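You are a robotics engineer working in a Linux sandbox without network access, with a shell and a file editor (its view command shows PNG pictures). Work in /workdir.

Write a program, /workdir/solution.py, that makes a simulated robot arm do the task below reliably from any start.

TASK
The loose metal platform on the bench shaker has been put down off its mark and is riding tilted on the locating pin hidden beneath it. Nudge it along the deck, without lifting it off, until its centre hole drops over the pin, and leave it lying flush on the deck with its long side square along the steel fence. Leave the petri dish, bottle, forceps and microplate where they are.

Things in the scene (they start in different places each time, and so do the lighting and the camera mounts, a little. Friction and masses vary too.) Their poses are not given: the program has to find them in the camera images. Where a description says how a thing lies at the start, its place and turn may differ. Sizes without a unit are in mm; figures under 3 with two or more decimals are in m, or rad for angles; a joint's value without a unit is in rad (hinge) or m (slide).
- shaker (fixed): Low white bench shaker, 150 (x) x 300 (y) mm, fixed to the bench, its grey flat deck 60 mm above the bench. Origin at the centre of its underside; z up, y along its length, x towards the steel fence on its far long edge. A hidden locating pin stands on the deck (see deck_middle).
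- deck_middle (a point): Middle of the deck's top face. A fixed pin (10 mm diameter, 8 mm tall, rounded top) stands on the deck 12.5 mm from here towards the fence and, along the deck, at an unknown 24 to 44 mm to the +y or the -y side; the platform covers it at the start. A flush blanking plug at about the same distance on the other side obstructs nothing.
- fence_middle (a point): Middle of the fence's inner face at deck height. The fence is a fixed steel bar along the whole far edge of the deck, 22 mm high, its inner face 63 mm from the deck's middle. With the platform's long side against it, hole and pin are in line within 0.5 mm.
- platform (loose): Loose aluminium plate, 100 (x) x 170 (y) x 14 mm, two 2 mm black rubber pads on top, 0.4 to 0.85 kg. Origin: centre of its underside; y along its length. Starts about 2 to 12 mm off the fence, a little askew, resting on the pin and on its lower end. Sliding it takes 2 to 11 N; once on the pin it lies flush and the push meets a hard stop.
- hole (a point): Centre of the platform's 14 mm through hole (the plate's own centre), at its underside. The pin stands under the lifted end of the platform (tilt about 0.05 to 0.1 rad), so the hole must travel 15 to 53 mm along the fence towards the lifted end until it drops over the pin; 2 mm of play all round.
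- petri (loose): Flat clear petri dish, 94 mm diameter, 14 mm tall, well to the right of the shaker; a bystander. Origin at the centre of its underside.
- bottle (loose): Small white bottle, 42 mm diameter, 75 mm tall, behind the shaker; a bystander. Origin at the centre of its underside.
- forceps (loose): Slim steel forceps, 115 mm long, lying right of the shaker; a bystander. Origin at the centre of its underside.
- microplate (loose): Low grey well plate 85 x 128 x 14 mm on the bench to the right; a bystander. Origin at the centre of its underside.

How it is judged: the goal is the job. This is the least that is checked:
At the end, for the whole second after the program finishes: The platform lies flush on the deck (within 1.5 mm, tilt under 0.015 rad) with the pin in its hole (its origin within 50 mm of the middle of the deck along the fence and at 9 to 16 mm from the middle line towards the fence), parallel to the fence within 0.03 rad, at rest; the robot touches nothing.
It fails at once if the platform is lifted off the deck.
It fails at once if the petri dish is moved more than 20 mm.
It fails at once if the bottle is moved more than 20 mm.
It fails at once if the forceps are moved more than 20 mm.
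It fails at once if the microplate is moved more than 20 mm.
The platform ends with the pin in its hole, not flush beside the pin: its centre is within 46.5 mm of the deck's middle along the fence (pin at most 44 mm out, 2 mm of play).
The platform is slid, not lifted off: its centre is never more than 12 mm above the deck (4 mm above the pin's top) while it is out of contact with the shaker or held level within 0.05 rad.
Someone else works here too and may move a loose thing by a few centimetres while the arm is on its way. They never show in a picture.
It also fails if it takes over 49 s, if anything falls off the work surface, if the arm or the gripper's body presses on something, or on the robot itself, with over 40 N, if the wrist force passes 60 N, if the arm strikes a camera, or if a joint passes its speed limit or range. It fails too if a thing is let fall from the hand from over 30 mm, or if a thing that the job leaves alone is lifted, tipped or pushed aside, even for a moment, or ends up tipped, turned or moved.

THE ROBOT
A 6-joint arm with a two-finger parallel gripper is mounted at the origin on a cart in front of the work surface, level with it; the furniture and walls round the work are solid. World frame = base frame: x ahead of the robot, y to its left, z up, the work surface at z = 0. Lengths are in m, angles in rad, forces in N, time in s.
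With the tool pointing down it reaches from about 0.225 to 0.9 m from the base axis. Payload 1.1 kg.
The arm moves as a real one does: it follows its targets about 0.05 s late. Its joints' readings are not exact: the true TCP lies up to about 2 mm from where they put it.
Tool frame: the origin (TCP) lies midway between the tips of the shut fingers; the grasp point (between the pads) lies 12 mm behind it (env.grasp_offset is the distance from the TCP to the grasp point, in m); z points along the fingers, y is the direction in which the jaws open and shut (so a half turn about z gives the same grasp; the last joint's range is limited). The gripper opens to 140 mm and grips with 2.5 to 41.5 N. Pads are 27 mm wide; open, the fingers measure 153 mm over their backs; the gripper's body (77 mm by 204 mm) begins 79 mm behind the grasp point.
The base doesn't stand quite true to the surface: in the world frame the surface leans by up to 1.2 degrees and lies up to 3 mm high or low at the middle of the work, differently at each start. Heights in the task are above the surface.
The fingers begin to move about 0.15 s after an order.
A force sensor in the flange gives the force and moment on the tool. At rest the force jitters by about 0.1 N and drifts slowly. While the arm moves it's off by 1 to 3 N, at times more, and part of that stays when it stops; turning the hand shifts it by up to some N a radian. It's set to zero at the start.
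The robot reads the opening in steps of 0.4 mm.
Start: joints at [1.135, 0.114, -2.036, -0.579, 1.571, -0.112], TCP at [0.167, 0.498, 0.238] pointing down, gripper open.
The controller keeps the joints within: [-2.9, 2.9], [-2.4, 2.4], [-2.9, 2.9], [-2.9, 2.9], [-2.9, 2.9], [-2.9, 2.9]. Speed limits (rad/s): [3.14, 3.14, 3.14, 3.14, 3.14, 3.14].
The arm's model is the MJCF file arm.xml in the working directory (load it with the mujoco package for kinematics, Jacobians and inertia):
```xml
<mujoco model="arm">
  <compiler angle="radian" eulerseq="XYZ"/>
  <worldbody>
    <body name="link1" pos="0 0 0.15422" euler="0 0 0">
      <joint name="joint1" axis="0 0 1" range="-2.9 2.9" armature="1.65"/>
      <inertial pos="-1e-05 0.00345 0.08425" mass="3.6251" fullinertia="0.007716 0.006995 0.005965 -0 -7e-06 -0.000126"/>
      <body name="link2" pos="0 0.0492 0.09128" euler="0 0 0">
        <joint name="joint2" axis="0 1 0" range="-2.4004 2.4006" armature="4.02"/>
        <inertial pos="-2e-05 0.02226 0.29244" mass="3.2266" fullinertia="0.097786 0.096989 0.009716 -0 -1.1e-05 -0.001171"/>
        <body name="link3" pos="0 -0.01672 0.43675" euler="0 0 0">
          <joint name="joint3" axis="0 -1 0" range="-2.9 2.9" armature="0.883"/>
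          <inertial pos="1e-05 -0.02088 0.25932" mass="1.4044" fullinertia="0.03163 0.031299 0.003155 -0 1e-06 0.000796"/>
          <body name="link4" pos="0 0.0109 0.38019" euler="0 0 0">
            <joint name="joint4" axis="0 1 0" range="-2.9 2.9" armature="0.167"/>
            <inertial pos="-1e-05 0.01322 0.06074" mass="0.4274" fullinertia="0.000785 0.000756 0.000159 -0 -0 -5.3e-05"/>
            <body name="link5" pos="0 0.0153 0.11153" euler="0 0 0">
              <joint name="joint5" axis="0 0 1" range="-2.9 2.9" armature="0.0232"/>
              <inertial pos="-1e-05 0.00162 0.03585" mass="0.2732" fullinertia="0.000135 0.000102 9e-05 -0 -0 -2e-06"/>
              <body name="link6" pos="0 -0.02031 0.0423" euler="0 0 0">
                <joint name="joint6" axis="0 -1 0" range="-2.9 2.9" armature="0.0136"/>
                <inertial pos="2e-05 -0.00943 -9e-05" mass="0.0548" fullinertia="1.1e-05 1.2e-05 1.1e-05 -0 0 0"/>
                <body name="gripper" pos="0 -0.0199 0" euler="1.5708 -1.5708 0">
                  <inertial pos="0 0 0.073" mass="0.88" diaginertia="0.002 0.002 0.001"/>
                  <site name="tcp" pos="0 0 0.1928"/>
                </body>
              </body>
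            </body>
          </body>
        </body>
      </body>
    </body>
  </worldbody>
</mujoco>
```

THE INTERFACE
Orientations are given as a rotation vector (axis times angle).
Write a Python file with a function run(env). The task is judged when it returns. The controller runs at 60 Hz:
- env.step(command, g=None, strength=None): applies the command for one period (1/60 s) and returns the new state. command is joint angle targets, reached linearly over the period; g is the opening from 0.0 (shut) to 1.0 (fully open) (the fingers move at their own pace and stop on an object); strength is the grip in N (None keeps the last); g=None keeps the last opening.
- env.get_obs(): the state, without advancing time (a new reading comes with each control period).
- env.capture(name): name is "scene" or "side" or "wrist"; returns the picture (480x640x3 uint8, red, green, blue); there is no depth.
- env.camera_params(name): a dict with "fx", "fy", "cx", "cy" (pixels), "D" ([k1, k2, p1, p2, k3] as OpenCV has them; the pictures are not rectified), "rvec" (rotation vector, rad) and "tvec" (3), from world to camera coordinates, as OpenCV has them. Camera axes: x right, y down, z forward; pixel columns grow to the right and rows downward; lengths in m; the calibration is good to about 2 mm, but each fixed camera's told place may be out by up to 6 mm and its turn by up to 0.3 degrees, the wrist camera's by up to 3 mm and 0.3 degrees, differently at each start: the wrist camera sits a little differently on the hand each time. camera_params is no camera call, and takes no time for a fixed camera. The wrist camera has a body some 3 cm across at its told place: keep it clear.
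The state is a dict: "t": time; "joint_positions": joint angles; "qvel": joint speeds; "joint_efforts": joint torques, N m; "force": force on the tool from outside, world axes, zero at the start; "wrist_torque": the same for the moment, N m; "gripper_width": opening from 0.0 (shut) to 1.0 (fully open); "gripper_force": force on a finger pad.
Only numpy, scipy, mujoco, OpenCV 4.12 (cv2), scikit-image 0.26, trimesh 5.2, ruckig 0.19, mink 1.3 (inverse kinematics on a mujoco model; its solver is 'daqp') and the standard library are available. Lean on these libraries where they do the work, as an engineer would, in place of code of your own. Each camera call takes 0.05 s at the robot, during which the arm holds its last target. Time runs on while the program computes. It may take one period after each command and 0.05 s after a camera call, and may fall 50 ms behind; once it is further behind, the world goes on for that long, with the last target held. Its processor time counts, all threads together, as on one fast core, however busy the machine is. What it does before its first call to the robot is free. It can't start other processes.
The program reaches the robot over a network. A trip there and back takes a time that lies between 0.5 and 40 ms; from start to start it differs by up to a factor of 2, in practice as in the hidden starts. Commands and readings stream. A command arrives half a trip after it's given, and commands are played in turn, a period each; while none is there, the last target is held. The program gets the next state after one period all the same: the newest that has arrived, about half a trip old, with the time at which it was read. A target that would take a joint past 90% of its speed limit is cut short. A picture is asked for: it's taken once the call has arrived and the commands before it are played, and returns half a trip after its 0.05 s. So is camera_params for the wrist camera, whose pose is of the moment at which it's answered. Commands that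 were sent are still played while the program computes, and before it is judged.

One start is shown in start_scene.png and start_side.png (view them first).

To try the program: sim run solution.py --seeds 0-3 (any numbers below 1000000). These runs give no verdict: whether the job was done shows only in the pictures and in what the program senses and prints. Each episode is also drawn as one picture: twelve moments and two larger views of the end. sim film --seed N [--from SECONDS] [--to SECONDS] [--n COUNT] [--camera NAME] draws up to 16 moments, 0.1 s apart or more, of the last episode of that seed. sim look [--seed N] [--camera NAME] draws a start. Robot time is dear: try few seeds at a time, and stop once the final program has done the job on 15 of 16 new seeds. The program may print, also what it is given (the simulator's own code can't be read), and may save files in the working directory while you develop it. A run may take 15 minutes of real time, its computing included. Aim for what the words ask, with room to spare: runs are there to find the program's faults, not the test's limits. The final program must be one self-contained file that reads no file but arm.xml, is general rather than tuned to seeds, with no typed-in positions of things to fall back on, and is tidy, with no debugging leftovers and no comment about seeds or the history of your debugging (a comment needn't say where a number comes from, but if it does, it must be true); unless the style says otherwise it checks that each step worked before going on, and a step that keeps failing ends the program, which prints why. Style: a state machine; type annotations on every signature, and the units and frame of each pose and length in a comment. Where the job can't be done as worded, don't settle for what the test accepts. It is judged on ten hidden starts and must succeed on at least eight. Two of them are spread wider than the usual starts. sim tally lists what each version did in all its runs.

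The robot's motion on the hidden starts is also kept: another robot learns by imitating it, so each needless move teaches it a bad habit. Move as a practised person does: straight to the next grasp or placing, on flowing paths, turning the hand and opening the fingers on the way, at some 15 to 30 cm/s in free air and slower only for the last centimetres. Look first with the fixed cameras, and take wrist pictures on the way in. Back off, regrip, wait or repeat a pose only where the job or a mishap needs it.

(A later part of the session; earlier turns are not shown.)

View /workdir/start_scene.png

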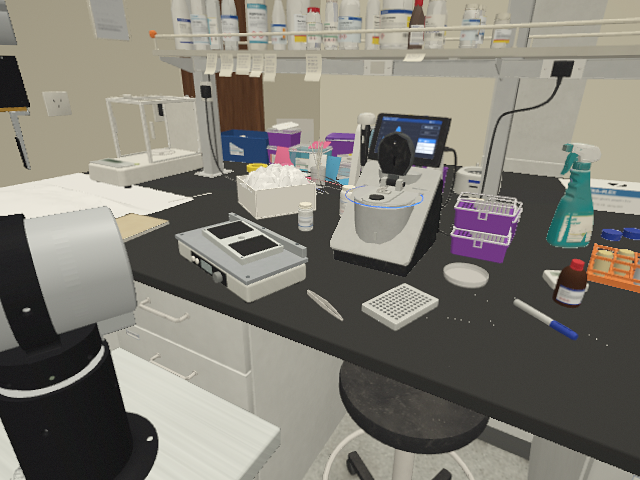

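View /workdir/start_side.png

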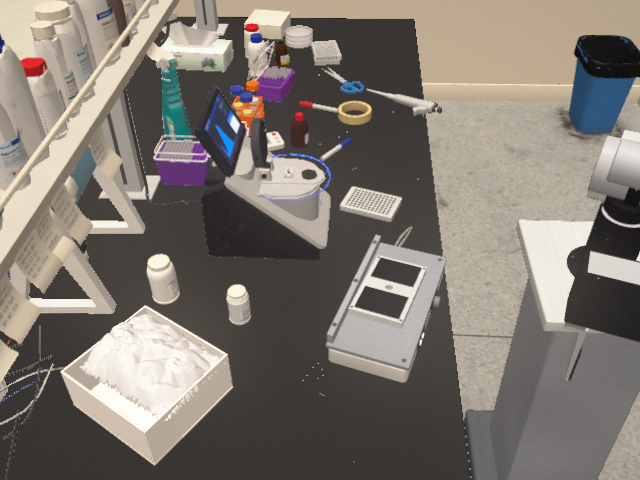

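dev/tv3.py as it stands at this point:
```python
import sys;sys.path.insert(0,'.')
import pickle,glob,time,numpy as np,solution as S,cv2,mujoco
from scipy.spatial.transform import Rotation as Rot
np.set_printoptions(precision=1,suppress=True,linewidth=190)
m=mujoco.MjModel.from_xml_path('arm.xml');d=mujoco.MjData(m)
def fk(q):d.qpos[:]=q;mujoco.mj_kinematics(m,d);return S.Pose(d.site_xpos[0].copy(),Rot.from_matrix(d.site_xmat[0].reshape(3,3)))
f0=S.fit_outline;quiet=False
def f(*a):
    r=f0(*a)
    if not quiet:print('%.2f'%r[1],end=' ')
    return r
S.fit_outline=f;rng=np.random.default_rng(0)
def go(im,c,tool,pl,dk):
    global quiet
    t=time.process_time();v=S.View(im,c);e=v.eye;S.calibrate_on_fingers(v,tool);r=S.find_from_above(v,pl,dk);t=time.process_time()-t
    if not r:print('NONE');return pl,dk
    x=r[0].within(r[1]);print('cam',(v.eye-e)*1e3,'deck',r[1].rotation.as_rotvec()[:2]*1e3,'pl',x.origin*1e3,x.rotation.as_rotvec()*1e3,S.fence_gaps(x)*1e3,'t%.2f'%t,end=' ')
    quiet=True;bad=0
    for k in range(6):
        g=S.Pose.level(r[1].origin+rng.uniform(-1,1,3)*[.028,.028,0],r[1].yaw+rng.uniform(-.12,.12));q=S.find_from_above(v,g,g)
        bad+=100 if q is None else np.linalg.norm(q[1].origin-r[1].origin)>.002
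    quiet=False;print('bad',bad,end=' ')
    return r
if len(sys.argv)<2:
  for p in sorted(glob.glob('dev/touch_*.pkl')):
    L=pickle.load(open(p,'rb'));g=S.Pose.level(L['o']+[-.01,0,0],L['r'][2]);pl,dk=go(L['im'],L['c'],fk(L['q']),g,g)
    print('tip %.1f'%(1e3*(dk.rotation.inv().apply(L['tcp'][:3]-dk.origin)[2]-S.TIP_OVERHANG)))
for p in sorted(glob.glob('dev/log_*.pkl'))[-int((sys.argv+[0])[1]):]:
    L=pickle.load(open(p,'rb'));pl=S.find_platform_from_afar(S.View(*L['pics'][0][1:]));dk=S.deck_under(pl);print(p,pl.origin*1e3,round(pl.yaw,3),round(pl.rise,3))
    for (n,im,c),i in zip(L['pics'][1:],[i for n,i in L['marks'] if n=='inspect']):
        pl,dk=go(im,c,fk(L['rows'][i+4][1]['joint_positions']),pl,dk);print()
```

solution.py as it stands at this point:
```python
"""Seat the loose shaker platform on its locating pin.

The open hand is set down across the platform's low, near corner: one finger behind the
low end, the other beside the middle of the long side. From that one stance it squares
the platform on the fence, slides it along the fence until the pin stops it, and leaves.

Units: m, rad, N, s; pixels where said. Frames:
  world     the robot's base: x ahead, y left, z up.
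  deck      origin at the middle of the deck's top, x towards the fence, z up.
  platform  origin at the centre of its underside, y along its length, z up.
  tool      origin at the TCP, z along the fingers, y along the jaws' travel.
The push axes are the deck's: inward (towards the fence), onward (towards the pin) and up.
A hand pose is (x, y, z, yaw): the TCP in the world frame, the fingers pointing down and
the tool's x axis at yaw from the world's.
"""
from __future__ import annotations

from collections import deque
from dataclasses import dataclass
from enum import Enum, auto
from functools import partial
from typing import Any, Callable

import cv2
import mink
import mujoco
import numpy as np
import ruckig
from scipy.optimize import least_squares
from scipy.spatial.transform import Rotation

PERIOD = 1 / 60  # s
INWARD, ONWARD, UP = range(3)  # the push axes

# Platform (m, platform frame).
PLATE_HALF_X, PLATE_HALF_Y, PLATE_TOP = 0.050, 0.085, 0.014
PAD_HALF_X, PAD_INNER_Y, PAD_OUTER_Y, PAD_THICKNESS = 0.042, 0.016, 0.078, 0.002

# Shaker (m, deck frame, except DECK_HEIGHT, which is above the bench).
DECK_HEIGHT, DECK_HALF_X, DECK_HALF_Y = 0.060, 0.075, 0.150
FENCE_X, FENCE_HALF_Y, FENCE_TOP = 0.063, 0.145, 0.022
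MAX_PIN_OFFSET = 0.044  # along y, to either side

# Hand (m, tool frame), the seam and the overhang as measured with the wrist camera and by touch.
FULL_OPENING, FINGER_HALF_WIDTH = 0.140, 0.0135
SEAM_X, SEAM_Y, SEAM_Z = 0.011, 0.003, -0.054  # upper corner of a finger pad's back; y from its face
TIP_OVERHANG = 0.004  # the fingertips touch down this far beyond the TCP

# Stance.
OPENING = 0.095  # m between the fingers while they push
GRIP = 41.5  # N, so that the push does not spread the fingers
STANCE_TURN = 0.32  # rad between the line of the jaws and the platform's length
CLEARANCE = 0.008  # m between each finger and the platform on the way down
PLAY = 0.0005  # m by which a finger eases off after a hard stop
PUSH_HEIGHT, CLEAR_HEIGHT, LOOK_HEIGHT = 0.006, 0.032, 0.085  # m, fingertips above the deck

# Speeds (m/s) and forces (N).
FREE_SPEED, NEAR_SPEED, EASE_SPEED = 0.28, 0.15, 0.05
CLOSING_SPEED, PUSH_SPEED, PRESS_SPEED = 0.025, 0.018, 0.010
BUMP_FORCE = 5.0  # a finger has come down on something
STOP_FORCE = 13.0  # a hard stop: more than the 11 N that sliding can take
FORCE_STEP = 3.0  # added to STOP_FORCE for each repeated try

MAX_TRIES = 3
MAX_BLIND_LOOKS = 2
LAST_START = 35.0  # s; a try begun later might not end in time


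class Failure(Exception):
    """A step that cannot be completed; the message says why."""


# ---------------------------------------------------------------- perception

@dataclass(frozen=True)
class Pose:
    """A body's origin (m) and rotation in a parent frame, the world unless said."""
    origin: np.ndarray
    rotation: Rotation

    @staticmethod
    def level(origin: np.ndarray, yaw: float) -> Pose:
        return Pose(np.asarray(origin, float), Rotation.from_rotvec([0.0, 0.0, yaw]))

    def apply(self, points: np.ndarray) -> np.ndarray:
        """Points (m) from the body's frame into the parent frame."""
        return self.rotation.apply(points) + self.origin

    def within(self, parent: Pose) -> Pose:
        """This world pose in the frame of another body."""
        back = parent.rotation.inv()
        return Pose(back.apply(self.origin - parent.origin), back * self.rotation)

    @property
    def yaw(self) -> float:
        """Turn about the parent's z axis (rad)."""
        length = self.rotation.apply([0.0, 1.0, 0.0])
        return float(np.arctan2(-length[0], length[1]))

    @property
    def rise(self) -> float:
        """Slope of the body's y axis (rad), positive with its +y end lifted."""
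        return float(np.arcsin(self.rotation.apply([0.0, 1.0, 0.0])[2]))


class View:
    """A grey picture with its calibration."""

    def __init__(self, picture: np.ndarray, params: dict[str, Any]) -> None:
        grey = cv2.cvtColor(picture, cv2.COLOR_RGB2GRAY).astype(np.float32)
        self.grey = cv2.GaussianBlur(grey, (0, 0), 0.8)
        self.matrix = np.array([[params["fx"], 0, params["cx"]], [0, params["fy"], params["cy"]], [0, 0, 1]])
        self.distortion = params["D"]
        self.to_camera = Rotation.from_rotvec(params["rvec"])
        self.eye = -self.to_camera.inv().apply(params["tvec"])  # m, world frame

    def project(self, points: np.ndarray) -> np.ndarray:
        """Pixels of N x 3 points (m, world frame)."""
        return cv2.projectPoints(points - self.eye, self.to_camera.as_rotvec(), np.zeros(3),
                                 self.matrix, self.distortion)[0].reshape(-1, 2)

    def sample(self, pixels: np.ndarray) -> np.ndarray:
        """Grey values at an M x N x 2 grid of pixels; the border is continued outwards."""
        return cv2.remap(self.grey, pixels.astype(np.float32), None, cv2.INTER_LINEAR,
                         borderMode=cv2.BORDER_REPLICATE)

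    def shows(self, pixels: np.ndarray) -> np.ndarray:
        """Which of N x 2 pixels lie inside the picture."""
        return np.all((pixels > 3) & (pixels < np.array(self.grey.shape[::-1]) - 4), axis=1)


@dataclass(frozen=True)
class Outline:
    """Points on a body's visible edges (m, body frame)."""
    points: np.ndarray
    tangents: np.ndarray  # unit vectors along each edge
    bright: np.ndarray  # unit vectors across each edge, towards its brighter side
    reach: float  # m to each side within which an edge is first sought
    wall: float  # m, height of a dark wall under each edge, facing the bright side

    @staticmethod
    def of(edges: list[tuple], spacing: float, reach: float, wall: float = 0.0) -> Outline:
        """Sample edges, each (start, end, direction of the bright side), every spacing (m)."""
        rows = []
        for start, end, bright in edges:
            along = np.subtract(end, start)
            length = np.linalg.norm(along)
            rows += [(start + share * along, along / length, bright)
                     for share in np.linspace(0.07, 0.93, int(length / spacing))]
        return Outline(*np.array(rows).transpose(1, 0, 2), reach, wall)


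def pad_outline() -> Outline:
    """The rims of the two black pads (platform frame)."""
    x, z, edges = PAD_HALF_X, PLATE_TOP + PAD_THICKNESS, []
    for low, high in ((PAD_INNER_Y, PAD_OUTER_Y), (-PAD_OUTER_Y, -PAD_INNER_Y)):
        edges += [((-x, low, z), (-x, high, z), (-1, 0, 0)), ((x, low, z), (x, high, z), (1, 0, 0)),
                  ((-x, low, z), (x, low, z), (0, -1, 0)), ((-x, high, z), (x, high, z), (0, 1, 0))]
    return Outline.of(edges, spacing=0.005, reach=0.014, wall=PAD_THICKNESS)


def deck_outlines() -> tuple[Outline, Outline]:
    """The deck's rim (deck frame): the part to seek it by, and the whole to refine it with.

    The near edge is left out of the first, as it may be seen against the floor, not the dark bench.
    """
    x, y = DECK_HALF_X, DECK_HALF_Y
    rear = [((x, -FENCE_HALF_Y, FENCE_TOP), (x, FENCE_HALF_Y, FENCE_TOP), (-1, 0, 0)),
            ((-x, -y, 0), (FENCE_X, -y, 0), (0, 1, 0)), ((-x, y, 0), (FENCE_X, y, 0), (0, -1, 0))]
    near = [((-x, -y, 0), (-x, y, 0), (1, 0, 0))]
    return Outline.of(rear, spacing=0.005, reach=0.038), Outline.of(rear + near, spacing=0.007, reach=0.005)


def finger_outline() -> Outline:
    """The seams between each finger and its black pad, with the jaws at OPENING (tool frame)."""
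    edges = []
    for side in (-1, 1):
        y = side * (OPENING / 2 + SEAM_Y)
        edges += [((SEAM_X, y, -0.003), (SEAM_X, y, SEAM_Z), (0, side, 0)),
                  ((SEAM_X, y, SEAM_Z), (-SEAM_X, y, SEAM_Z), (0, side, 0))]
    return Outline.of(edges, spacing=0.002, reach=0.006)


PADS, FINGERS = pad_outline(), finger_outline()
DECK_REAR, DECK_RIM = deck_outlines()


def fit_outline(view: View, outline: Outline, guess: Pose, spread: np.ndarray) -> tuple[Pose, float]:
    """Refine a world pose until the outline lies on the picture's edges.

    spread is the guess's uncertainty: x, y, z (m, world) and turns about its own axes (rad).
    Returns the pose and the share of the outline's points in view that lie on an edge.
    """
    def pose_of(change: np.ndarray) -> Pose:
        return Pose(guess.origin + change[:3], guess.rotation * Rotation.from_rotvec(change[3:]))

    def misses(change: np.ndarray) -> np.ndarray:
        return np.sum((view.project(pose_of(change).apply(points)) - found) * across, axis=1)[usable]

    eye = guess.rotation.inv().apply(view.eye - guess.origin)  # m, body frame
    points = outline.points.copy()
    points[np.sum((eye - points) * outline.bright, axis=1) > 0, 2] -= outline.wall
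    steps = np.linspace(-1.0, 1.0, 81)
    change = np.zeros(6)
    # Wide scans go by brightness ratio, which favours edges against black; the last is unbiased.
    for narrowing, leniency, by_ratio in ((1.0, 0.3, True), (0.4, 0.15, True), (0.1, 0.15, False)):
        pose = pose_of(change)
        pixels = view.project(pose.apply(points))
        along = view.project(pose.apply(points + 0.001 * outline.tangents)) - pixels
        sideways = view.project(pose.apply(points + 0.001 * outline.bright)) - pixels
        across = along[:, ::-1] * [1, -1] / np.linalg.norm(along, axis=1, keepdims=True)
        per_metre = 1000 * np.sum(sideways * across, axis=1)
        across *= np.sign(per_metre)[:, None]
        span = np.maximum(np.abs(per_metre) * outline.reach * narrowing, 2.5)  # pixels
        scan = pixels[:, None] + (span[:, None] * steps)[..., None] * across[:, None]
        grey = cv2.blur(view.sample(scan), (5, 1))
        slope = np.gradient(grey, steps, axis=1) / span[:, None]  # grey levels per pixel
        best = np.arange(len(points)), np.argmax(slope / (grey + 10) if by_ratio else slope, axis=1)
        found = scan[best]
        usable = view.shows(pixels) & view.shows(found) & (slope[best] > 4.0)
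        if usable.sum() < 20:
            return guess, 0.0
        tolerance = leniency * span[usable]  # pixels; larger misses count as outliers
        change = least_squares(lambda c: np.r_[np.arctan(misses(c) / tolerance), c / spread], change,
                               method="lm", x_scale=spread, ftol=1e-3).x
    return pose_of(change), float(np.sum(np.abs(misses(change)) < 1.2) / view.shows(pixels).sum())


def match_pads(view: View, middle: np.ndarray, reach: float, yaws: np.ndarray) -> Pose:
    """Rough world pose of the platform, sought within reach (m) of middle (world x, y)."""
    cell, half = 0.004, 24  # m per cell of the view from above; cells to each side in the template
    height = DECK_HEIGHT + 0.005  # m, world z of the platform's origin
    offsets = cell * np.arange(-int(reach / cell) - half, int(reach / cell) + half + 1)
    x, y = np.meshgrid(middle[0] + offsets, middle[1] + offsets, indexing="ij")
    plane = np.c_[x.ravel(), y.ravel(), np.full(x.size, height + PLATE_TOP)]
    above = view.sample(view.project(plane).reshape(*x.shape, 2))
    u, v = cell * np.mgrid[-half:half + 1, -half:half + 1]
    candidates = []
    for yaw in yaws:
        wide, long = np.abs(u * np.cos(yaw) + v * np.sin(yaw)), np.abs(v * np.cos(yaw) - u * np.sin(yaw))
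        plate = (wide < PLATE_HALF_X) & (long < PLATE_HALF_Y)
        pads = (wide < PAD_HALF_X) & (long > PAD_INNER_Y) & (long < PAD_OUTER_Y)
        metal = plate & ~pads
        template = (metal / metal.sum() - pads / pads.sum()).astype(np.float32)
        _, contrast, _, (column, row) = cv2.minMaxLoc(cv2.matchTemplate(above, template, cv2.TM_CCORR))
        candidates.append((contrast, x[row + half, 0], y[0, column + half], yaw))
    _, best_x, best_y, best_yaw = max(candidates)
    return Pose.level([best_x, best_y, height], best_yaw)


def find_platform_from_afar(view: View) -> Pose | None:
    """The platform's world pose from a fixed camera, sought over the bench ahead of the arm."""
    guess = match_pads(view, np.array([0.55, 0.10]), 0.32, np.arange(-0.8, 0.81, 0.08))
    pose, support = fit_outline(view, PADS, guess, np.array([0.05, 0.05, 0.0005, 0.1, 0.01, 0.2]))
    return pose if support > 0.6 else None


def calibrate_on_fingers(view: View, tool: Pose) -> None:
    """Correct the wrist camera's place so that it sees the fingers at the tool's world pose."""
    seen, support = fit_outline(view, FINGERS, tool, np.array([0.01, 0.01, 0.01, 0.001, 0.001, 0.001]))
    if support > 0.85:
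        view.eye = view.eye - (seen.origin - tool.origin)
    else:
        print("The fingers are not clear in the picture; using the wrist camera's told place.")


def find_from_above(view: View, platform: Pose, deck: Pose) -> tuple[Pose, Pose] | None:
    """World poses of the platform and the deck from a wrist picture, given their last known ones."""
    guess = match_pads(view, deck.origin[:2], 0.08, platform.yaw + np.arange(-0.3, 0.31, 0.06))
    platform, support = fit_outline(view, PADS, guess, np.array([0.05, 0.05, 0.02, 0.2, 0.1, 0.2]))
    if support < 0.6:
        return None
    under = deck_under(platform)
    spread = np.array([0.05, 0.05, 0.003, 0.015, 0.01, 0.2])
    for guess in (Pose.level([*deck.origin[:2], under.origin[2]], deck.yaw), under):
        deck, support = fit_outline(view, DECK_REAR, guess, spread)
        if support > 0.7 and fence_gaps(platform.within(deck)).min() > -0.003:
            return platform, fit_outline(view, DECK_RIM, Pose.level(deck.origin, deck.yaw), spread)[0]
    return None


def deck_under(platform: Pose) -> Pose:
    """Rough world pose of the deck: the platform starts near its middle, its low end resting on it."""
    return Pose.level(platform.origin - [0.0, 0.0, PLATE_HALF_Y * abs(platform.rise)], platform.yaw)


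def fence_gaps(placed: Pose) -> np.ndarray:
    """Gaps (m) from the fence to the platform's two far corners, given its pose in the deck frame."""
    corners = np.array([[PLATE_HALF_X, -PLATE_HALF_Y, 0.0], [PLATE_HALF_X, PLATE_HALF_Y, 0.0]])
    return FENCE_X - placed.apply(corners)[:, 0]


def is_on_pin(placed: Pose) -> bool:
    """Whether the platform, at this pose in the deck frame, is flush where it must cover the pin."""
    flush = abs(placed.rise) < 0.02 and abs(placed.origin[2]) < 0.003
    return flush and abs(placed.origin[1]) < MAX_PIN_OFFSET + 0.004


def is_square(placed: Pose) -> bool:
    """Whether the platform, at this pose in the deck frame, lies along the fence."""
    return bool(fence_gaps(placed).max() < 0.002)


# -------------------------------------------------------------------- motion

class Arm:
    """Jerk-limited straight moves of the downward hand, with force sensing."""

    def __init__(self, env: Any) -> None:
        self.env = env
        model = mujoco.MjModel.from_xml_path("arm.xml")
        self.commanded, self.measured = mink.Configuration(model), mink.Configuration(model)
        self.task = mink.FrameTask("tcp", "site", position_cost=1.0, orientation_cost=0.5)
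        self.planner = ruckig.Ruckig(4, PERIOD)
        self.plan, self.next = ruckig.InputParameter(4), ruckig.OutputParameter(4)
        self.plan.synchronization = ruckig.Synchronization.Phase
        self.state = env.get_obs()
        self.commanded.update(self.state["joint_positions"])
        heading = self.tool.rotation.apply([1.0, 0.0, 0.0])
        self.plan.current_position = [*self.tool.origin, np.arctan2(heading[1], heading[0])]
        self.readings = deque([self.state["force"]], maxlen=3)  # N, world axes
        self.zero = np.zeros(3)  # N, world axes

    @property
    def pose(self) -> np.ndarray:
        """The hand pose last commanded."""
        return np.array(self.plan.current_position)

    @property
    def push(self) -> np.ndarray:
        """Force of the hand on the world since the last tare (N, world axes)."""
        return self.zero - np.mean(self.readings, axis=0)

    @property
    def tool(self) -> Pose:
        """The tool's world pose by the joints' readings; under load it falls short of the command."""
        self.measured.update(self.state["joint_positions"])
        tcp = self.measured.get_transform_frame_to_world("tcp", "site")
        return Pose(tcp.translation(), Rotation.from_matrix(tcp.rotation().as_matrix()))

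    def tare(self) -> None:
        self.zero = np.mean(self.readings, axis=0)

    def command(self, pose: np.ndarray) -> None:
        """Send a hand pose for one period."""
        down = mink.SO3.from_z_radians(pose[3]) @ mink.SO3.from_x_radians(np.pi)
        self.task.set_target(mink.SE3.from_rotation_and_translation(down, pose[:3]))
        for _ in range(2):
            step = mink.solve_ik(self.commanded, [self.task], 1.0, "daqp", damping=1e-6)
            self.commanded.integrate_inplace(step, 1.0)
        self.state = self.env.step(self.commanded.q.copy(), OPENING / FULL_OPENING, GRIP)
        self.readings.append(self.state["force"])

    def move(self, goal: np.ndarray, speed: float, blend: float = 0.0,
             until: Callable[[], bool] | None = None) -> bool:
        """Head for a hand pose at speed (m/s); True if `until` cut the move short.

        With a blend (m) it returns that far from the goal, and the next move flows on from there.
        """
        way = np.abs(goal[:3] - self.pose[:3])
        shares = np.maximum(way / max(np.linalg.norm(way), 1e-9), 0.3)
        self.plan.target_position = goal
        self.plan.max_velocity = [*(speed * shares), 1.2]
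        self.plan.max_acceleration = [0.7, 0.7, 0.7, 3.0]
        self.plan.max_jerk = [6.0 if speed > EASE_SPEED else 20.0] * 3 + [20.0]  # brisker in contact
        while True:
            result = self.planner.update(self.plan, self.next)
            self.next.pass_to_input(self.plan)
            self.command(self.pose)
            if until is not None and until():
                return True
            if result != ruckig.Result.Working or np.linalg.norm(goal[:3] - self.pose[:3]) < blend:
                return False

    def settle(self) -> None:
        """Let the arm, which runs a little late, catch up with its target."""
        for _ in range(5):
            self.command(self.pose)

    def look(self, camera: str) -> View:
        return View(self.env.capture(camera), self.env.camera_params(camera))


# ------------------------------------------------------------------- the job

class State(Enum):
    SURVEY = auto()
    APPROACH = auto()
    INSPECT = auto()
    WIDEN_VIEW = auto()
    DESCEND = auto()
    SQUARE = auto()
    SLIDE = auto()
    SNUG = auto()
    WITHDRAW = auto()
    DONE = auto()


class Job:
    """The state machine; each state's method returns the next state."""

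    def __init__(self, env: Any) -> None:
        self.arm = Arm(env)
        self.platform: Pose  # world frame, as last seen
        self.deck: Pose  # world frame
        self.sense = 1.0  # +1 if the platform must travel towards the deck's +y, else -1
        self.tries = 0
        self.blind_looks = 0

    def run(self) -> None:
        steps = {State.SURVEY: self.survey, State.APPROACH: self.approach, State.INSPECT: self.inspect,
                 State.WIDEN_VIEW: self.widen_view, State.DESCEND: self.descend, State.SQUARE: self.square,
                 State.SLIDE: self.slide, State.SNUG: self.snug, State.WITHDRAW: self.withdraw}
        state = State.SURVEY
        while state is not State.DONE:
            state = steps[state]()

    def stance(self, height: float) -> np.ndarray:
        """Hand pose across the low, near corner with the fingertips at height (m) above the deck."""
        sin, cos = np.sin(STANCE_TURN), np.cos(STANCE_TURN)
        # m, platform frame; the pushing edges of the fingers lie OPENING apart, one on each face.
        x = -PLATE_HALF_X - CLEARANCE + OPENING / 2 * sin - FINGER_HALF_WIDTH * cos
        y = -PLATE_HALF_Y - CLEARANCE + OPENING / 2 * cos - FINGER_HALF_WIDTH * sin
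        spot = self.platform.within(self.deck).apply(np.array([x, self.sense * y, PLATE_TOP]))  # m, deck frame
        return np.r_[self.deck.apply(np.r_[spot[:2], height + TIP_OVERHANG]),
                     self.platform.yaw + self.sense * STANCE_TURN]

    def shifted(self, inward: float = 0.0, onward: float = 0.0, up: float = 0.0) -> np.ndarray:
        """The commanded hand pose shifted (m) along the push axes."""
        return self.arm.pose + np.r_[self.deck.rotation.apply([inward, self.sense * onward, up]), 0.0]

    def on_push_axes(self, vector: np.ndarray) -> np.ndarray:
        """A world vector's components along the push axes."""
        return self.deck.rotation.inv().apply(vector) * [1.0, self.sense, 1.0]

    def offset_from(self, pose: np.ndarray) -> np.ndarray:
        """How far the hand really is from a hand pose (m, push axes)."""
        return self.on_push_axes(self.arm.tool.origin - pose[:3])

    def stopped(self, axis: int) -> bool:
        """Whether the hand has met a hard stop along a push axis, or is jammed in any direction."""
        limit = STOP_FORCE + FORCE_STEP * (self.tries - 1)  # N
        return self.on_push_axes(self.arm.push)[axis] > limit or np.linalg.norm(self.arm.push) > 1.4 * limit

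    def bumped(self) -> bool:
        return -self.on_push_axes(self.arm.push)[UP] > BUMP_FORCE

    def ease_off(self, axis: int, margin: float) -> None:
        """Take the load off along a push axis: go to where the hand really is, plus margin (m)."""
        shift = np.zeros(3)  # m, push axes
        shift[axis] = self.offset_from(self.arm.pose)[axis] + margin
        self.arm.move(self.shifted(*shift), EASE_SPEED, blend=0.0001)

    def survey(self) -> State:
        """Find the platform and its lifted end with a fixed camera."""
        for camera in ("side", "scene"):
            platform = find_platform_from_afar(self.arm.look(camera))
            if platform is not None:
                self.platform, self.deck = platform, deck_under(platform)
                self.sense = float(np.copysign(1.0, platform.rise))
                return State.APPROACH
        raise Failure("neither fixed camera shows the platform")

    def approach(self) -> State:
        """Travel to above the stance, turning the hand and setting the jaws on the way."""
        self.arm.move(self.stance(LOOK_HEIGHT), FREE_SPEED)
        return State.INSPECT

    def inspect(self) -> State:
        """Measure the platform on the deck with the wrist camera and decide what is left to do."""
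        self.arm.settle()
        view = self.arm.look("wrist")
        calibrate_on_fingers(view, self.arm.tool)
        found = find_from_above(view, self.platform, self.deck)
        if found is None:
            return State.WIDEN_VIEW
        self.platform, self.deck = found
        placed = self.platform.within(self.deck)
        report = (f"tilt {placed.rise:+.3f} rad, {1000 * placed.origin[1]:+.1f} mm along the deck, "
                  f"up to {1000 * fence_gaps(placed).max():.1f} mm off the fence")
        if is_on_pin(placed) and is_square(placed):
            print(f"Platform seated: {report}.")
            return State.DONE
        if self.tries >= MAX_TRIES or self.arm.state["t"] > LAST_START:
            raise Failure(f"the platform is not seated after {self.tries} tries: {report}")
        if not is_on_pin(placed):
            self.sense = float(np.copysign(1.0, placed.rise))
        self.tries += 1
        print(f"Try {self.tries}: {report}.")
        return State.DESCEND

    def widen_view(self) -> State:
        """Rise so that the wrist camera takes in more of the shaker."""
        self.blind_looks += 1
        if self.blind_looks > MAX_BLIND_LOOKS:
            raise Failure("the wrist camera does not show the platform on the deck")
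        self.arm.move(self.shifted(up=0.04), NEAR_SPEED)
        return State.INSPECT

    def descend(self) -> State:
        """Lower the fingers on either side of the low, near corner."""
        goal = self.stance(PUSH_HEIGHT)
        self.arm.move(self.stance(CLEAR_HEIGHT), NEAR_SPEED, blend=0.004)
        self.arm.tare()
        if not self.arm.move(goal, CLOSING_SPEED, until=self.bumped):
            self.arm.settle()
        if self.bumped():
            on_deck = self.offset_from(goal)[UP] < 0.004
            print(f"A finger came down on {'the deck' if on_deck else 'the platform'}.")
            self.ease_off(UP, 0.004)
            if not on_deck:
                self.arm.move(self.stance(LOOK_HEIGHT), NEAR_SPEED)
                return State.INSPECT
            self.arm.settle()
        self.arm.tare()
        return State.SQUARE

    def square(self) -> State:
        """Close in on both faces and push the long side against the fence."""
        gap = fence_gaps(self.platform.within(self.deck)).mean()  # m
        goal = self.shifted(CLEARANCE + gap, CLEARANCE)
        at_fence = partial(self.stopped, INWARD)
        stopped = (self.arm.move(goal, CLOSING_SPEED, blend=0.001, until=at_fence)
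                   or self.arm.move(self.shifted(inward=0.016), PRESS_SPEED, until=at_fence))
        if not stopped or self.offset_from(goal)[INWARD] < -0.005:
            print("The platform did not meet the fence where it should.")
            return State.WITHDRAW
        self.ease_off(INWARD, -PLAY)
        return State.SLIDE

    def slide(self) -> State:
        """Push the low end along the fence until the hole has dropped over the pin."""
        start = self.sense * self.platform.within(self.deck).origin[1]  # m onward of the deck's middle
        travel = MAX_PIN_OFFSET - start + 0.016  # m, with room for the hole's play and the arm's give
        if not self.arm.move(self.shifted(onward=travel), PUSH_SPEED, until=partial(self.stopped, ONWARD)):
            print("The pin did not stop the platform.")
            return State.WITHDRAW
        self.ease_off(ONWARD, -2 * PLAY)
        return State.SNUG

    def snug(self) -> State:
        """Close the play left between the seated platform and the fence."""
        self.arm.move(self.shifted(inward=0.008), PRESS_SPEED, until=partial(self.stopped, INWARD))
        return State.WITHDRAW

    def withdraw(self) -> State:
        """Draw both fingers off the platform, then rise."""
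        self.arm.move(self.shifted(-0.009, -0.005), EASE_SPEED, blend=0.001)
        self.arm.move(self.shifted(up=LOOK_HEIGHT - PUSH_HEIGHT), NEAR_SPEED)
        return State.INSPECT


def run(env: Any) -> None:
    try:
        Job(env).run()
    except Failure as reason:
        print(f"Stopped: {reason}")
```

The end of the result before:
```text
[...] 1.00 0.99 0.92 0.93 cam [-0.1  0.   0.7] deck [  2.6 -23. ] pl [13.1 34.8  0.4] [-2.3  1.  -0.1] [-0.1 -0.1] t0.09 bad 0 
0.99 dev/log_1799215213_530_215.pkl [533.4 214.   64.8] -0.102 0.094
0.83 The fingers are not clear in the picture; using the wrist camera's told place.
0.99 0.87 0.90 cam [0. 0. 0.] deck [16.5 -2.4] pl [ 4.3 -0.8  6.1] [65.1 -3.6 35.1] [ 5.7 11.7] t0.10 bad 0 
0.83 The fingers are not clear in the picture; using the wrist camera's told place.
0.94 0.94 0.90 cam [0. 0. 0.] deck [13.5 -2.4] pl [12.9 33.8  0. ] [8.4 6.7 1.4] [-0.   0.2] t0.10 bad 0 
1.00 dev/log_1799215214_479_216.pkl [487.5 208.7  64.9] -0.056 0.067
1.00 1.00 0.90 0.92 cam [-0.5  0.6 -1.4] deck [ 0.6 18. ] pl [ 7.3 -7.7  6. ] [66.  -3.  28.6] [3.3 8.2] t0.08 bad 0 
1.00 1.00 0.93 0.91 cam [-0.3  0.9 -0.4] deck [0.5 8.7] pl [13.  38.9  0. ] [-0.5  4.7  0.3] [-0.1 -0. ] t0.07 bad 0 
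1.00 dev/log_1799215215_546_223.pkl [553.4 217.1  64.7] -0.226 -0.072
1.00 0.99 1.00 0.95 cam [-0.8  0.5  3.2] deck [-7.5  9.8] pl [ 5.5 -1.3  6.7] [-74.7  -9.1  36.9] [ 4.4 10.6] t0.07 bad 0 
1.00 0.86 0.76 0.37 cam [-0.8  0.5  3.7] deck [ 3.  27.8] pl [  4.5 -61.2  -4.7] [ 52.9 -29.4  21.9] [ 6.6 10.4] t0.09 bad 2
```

```bash
cd /workdir; cat > dev/ov.py <<'E'
import sys;sys.argv=['',1];exec(open('dev/tv3.py').read().split("if len(sys.argv)<2")[0])
out=[]
for pat,k in(('*530_215*',0),('*546_223*',1)):
    L=pickle.load(open(glob.glob('dev/log_'+pat)[0],'rb'));pl=S.find_platform_from_afar(S.View(*L['pics'][0][1:]));dk=S.deck_under(pl)
    for j,((n,im,c),i) in enumerate(zip(L['pics'][1:],[i for n,i in L['marks'] if n=='inspect'])):
        big=cv2.resize(im,None,fx=1.5,fy=1.5)[...,::-1].copy()
        def f(v,o,*a):
            r=f0(v,o,*a);print(r[1],r[0].origin*1e3,(r[0].origin-a[0].origin)*1e3)
            for u in v.project(r[0].apply(o.points)):cv2.circle(big,tuple((u*1.5+.5).astype(int)),1,(0,255,0) if o is S.DECK_REAR else (0,0,255))
            return r
        S.fit_outline=f;v=S.View(im,c);S.calibrate_on_fingers(v,fk(L['rows'][i+4][1]['joint_positions']));pl,dk=S.find_from_above(v,pl,dk);S.fit_outline=f0
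        if j==k:out.append(big)
cv2.imwrite('dev/f.png',np.hstack(out))
E
python dev/ov.py
```

View /workdir/dev/f.png

```text
0.99 0.8333333333333334 [474.5 166.  132.7] [ 2.3  0.  -7.2]
The fingers are not clear in the picture; using the wrist camera's told place.
0.9906542056074766 [534.8 213.3  64. ] [ 1.3 -0.6 -1. ]
0.8727272727272727 [530.6 216.1  58. ] [-2.9  2.2  1. ]
0.9012345679012346 [530.6 214.8  57.9] [ 0.1 -1.3 -0.1]
0.8333333333333334 [480.3 206.9 130.6] [ 2.2 -0.3 -7.9]
The fingers are not clear in the picture; using the wrist camera's told place.
0.9411764705882353 [548.  246.2  58.1] [ 1.4 -0.7 -6.9]
0.9428571428571428 [530.4 215.4  57.2] [-0.2  0.5  1. ]
0.9021739130434783 [530.4 214.6  57.6] [-0.1 -0.8  0.4]
1.0 [511.7 280.2 136.5] [ 0.8 -0.5 -3.2]
0.990990990990991 [550.5 220.4  67. ] [ 1.1 -0.7  2. ]
1.0 [545.4 223.1  59.9] [-7.9  6.   0. ]
0.9466666666666667 [545.4 223.1  60.3] [0.  0.  0.4]
1.0 [481.7 215.7 133.5] [ 0.8 -0.5 -3.7]
0.86 [533.6 154.8  66.6] [ 0.1 -0.3  1.6]
0.7638888888888888 [540.5 215.4  71.3] [-4.9 -7.7  9.2]
0.37362637362637363 [543.7 215.3  71.5] [ 3.2 -0.1  0.2]
```

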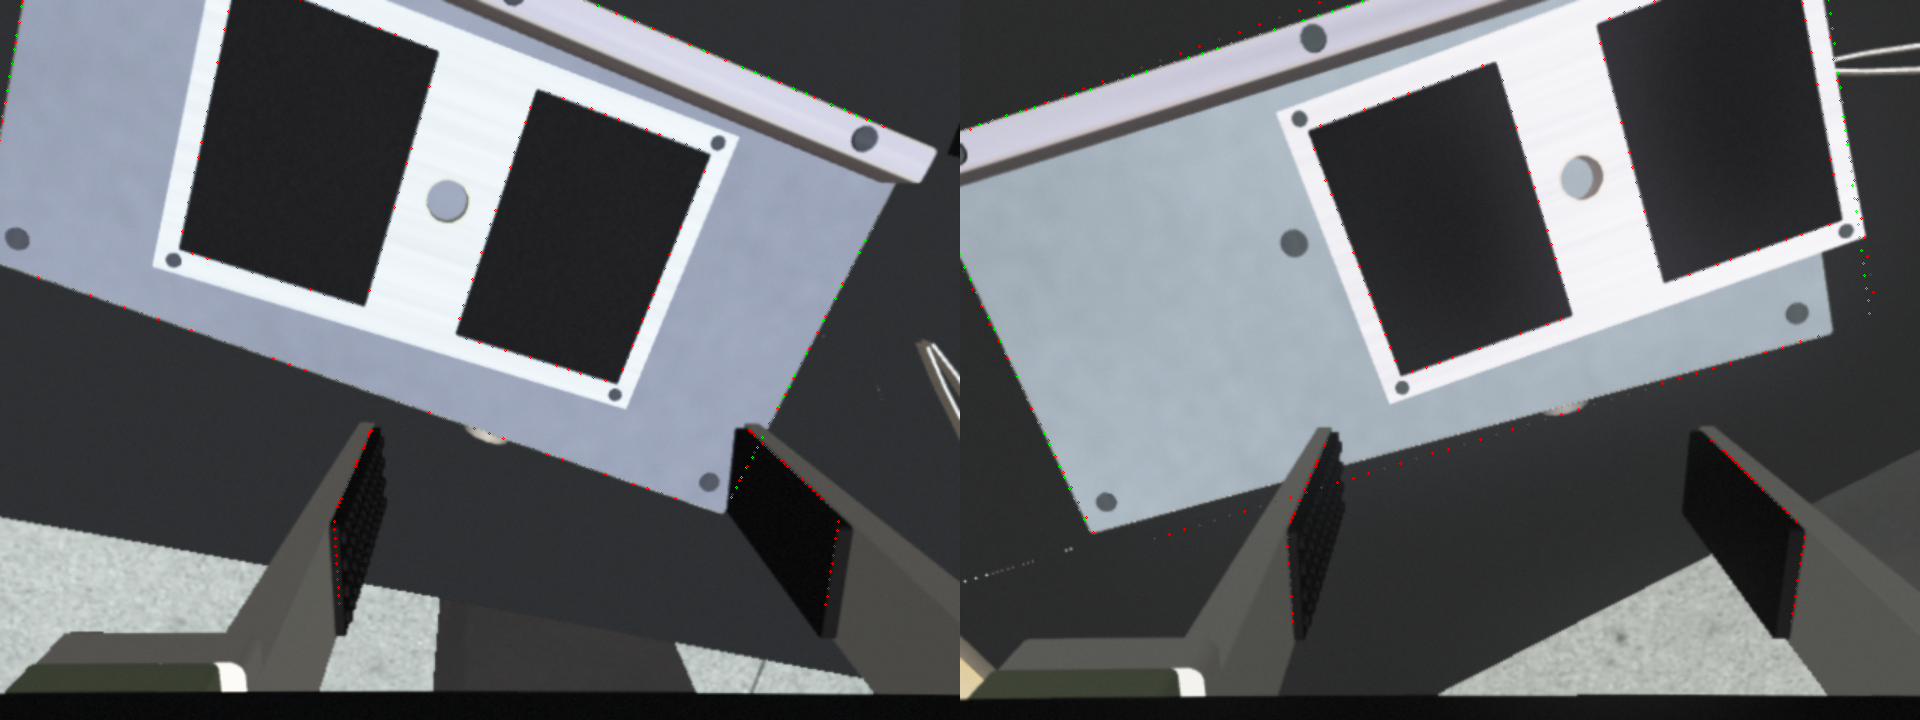

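```bash
cd /workdir; python - <<'E'
s=open('solution.py').read()
def rep(a,b):
    global s
    assert s.count(a)==1,a
    s=s.replace(a,b)
def between(a,b,new):
    global s
    i=s.index(a);j=s.index(b,i);s=s[:i]+new+s[j:]
rep("def fit_outline(view: View, outline: Outline, guess: Pose, spread: np.ndarray) -> tuple[Pose, float]:","def fit_outline(view: View, outline: Outline, guess: Pose, spread: np.ndarray,\n                haze: float = 10.0) -> tuple[Pose, float]:")
rep("    Returns the pose and the share","    Edges are first chosen by brightness ratio, with haze (grey levels) added to both sides:\n    the less haze, the more an edge against black is favoured.\n    Returns the pose and the share")
rep("    # Wide scans go by brightness ratio, which favours edges against black; the last is unbiased.\n","")
rep("(grey + 10)","(grey + haze)")
between("    seen, support = fit_outline(view, FINGERS","def deck_under",'''    spread = np.array([0.01, 0.01, 0.01, 0.001, 0.001, 0.001])
    for haze in (50.0, 10.0, 500.0):
        seen, support = fit_outline(view, FINGERS, tool, spread, haze)
        if support > 0.92:
            view.eye = view.eye - (seen.origin - tool.origin)
            return
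    print("The fingers are not clear in the picture; using the wrist camera's told place.")


def find_platform_from_above(view: View, expected: Pose) -> Pose | None:
    """The platform's world pose from a wrist picture, within some centimetres of where it was."""
    guess = match_pads(view, expected.origin[:2], 0.08, expected.yaw + np.arange(-0.3, 0.31, 0.06))
    pose, support = fit_outline(view, PADS, guess, np.array([0.05, 0.05, 0.02, 0.2, 0.1, 0.2]))
    return pose if support > 0.6 else None


def find_deck(view: View, platform: Pose, expected: Pose, measured: bool) -> Pose | None:
    """The deck's world pose from a wrist picture; once measured, it is only refined."""
    spread = np.array([0.05, 0.05, 0.003, 0.015, 0.01, 0.2])
    if measured:
        return fit_outline(view, DECK_RIM, expected, spread)[0]
    under = deck_under(platform)
    for guess in (Pose.level([*expected.origin[:2], under.origin[2]], expected.yaw), under):
        deck, support = fit_outline(view, DECK_REAR, guess, spread)
        placed = platform.within(deck)
        if support > 0.7 and fence_gaps(placed).min() > -0.003 and -0.003 < placed.origin[2] < 0.012:
            return fit_outline(view, DECK_RIM, Pose.level(deck.origin, deck.yaw), spread)[0]
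    return None


''')
between("        found = find_from_above","        placed = self.platform.within(self.deck)\n        report",'''        platform = find_platform_from_above(view, self.platform if self.tries == 0 else self.deck)
        deck = None if platform is None else find_deck(view, platform, self.deck, measured=self.tries > 0)
        if deck is None:
            return State.WIDEN_VIEW
        self.platform, self.deck = platform, deck
''')
rep("self.platform if self.tries == 0 else self.deck","self.deck")
rep("def find_platform_from_above(view: View, expected: Pose)","def find_platform_from_above(view: View, deck: Pose)")
rep("within some centimetres of where it was","sought around the deck's world pose")
rep("expected.origin[:2], 0.08, expected.yaw +","deck.origin[:2], 0.08, deck.yaw +")
open('solution.py','w').write(s)
t=open('dev/tv3.py').read()
t=t.replace("def go(","""def ffa(v,pl,dk,known=False):
    p=S.find_platform_from_above(v,dk);d=p and S.find_deck(v,p,dk,known);return d and (p,d)
def go(""").replace("def go(im,c,tool,pl,dk)","def go(im,c,tool,pl,dk,known=False)").replace("S.find_from_above(v,pl,dk)","ffa(v,pl,dk,known)").replace("S.find_from_above","ffa")
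t=t.replace("    quiet=False;print('bad'","""    fb=0
    for k in range(6):
        v2=S.View(im,c);u=rng.uniform(-1,1,3)*.0035;v2.eye=v.eye+u;S.calibrate_on_fingers(v2,tool);fb+=np.linalg.norm(v2.eye-v.eye)>.001
    print('fbad',fb,end=' ')
    quiet=False;print('bad'""").replace("['joint_positions']),pl,dk)","['joint_positions']),pl,dk,i>200)")
open('dev/tv3.py','w').write(t)
E
OMP_NUM_THREADS=1 python dev/tv3.py
```

```text
1.00 0.94 1.00 0.95 cam [-0.7 -0.6 -0.1] deck [14.1 -5.2] pl [ 4.4 -4.2  6.9] [-79.7  -1.6  -2.1] [8.8 8.4] t0.12 fbad 0 bad 0 tip 0.4
1.00 0.88 1.00 0.94 cam [ 0.3 -2.4  2.3] deck [2.2 9.8] pl [4.8 1.  6.1] [-69.4  -1.   24.4] [ 6.2 10.3] t0.09 fbad 0 bad 1 tip -0.5
1.00 0.85 1.00 0.94 cam [-0.4  0.8 -0.4] deck [-9.   4.7] pl [ 3.5 -8.   6.1] [-71.5  -4.   37.2] [ 6.4 12.7] t0.08 fbad 0 bad 0 tip 0.0
1.00 0.92 0.96 0.80 cam [ 0.7 -1.4 -0.1] deck [-5.5  5. ] pl [ 4.5 -5.1  6.3] [-72.7  -7.9  24.6] [ 6.5 10.6] t0.09 fbad 0 bad 0 tip -0.1
1.00 0.91 0.93 0.95 cam [ 2.1 -0.7  1.5] deck [-9.9 -1.4] pl [5.5 2.3 7.3] [-78.6 -13.5 -29.7] [10.1  4.9] t0.10 fbad 0 bad 0 tip -0.3
1.00 0.97 0.98 0.95 cam [-1.   0.4 -1. ] deck [-10.5  -9.5] pl [ 5.6 -6.7  7.4] [-79.3 -12.4 -10.3] [8.3 6.5] t0.10 fbad 0 bad 0 tip -0.4
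1.00 dev/log_1799215092_509_258.pkl [531.3 208.6  64.7] 0.273 0.077
1.00 0.99 0.90 0.92 cam [ 1.9 -1.3  0.4] deck [-1.1 16.2] pl [ 5.7 -2.4  6.6] [ 63.5   2.5 -13.7] [8.4 6.1] t0.11 fbad 0 bad 1 
1.00 0.99 0.94 cam [ 1.9 -1.1  1.2] deck [-0.7 14.2] pl [13.1 34.2  0.5] [ 1.1  1.5 -0.2] [-0.1 -0.1] t0.09 fbad 0 bad 0 
0.99 dev/log_1799215093_501_141.pkl [506.5 151.7  64.8] -0.285 -0.039
1.00 0.86 1.00 0.97 cam [ 1.5 -0.1  0. ] deck [11.3  0.9] pl [3.1 5.5 6.1] [-70.5  -5.8  17.3] [ 8.5 11.4] t0.11 fbad 0 bad 0 
1.00 0.90 0.91 cam [ 1.9 -0.1  0.9] deck [11.1 -1.9] pl [ 13.1 -35.1   0.3] [-4.4 -4.   0.8] [-0.2 -0. ] t0.08 fbad 0 bad 0 
1.00 dev/log_1799215093_595_316.pkl [595.  272.7  64.7] -0.264 0.093
1.00 0.98 0.95 0.94 cam [2.1 0.4 1.1] deck [11.3 -7.2] pl [ 3.9 -0.9  5.9] [58.9 -5.3 -3.4] [9.4 8.9] t0.11 fbad 0 bad 0 
1.00 1.00 0.92 cam [2.2 0.5 1.7] deck [ 7.4 -7.4] pl [13.2 40.4  0.3] [  0.  -12.6  -0.1] [-0.2 -0.2] t0.08 fbad 0 bad 0 
0.98 dev/log_1799215213_454_126.pkl [461.2 125.8  64.8] 0.069 0.077
1.00 1.00 0.89 0.92 cam [-0.5 -0.2 -0.5] deck [  5.  -18.4] pl [ 5.6 -1.   6.3] [62.  -4.2 23.3] [5.5 9.4] t0.08 fbad 0 bad 0 
1.00 0.99 0.93 cam [-0.1  0.   0.7] deck [  2.6 -23.3] pl [13.2 34.7  0.3] [ 2.9  1.2 -0.2] [-0.1 -0.2] t0.07 fbad 0 bad 0 
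0.99 dev/log_1799215213_530_215.pkl [533.4 214.   64.8] -0.102 0.094
1.00 0.98 0.87 0.90 cam [-2.2  0.   2.1] deck [15.9 -1.8] pl [ 4.2 -0.8  6.3] [65.9  3.4 35.1] [ 5.8 11.8] t0.10 fbad 0 bad 0 
1.00 0.98 0.90 cam [-2.2  0.4  2.8] deck [14.4 -3.6] pl [12.9 33.9 -0. ] [6.4 4.4 1.3] [-0.1  0.2] t0.07 fbad 0 bad 0 
1.00 dev/log_1799215214_479_216.pkl [487.5 208.7  64.9] -0.056 0.067
1.00 1.00 0.90 0.92 cam [-0.4  0.6 -1.4] deck [ 1.  15.5] pl [ 7.3 -7.6  5.9] [60.4 -0.  28.2] [3.3 8.1] t0.10 fbad 0 bad 0 
1.00 0.99 0.91 cam [-0.3  1.  -0.4] deck [-0.6 11.6] pl [13.1 38.8  0.3] [ 4.9  1.6 -1. ] [ 0.  -0.2] t0.08 The fingers are not clear in the picture; using the wrist camera's told place.
fbad 1 bad 0 
1.00 dev/log_1799215215_546_223.pkl [553.4 217.1  64.7] -0.226 -0.072
1.00 0.99 1.00 0.95 cam [-0.8  0.5  3.2] deck [-6.1 10.6] pl [ 5.6 -1.3  6.9] [-75.1 -11.6  37.3] [ 4.4 10.6] t0.11 fbad 0 bad 0 
1.00 0.85 0.80 cam [-0.8  0.5  3.7] deck [-7.1 11.6] pl [  6.7 -69.2   5.8] [ 61.4 -10.5  54.6] [ 1.8 11.1] t0.07 fbad 0 bad 600
```

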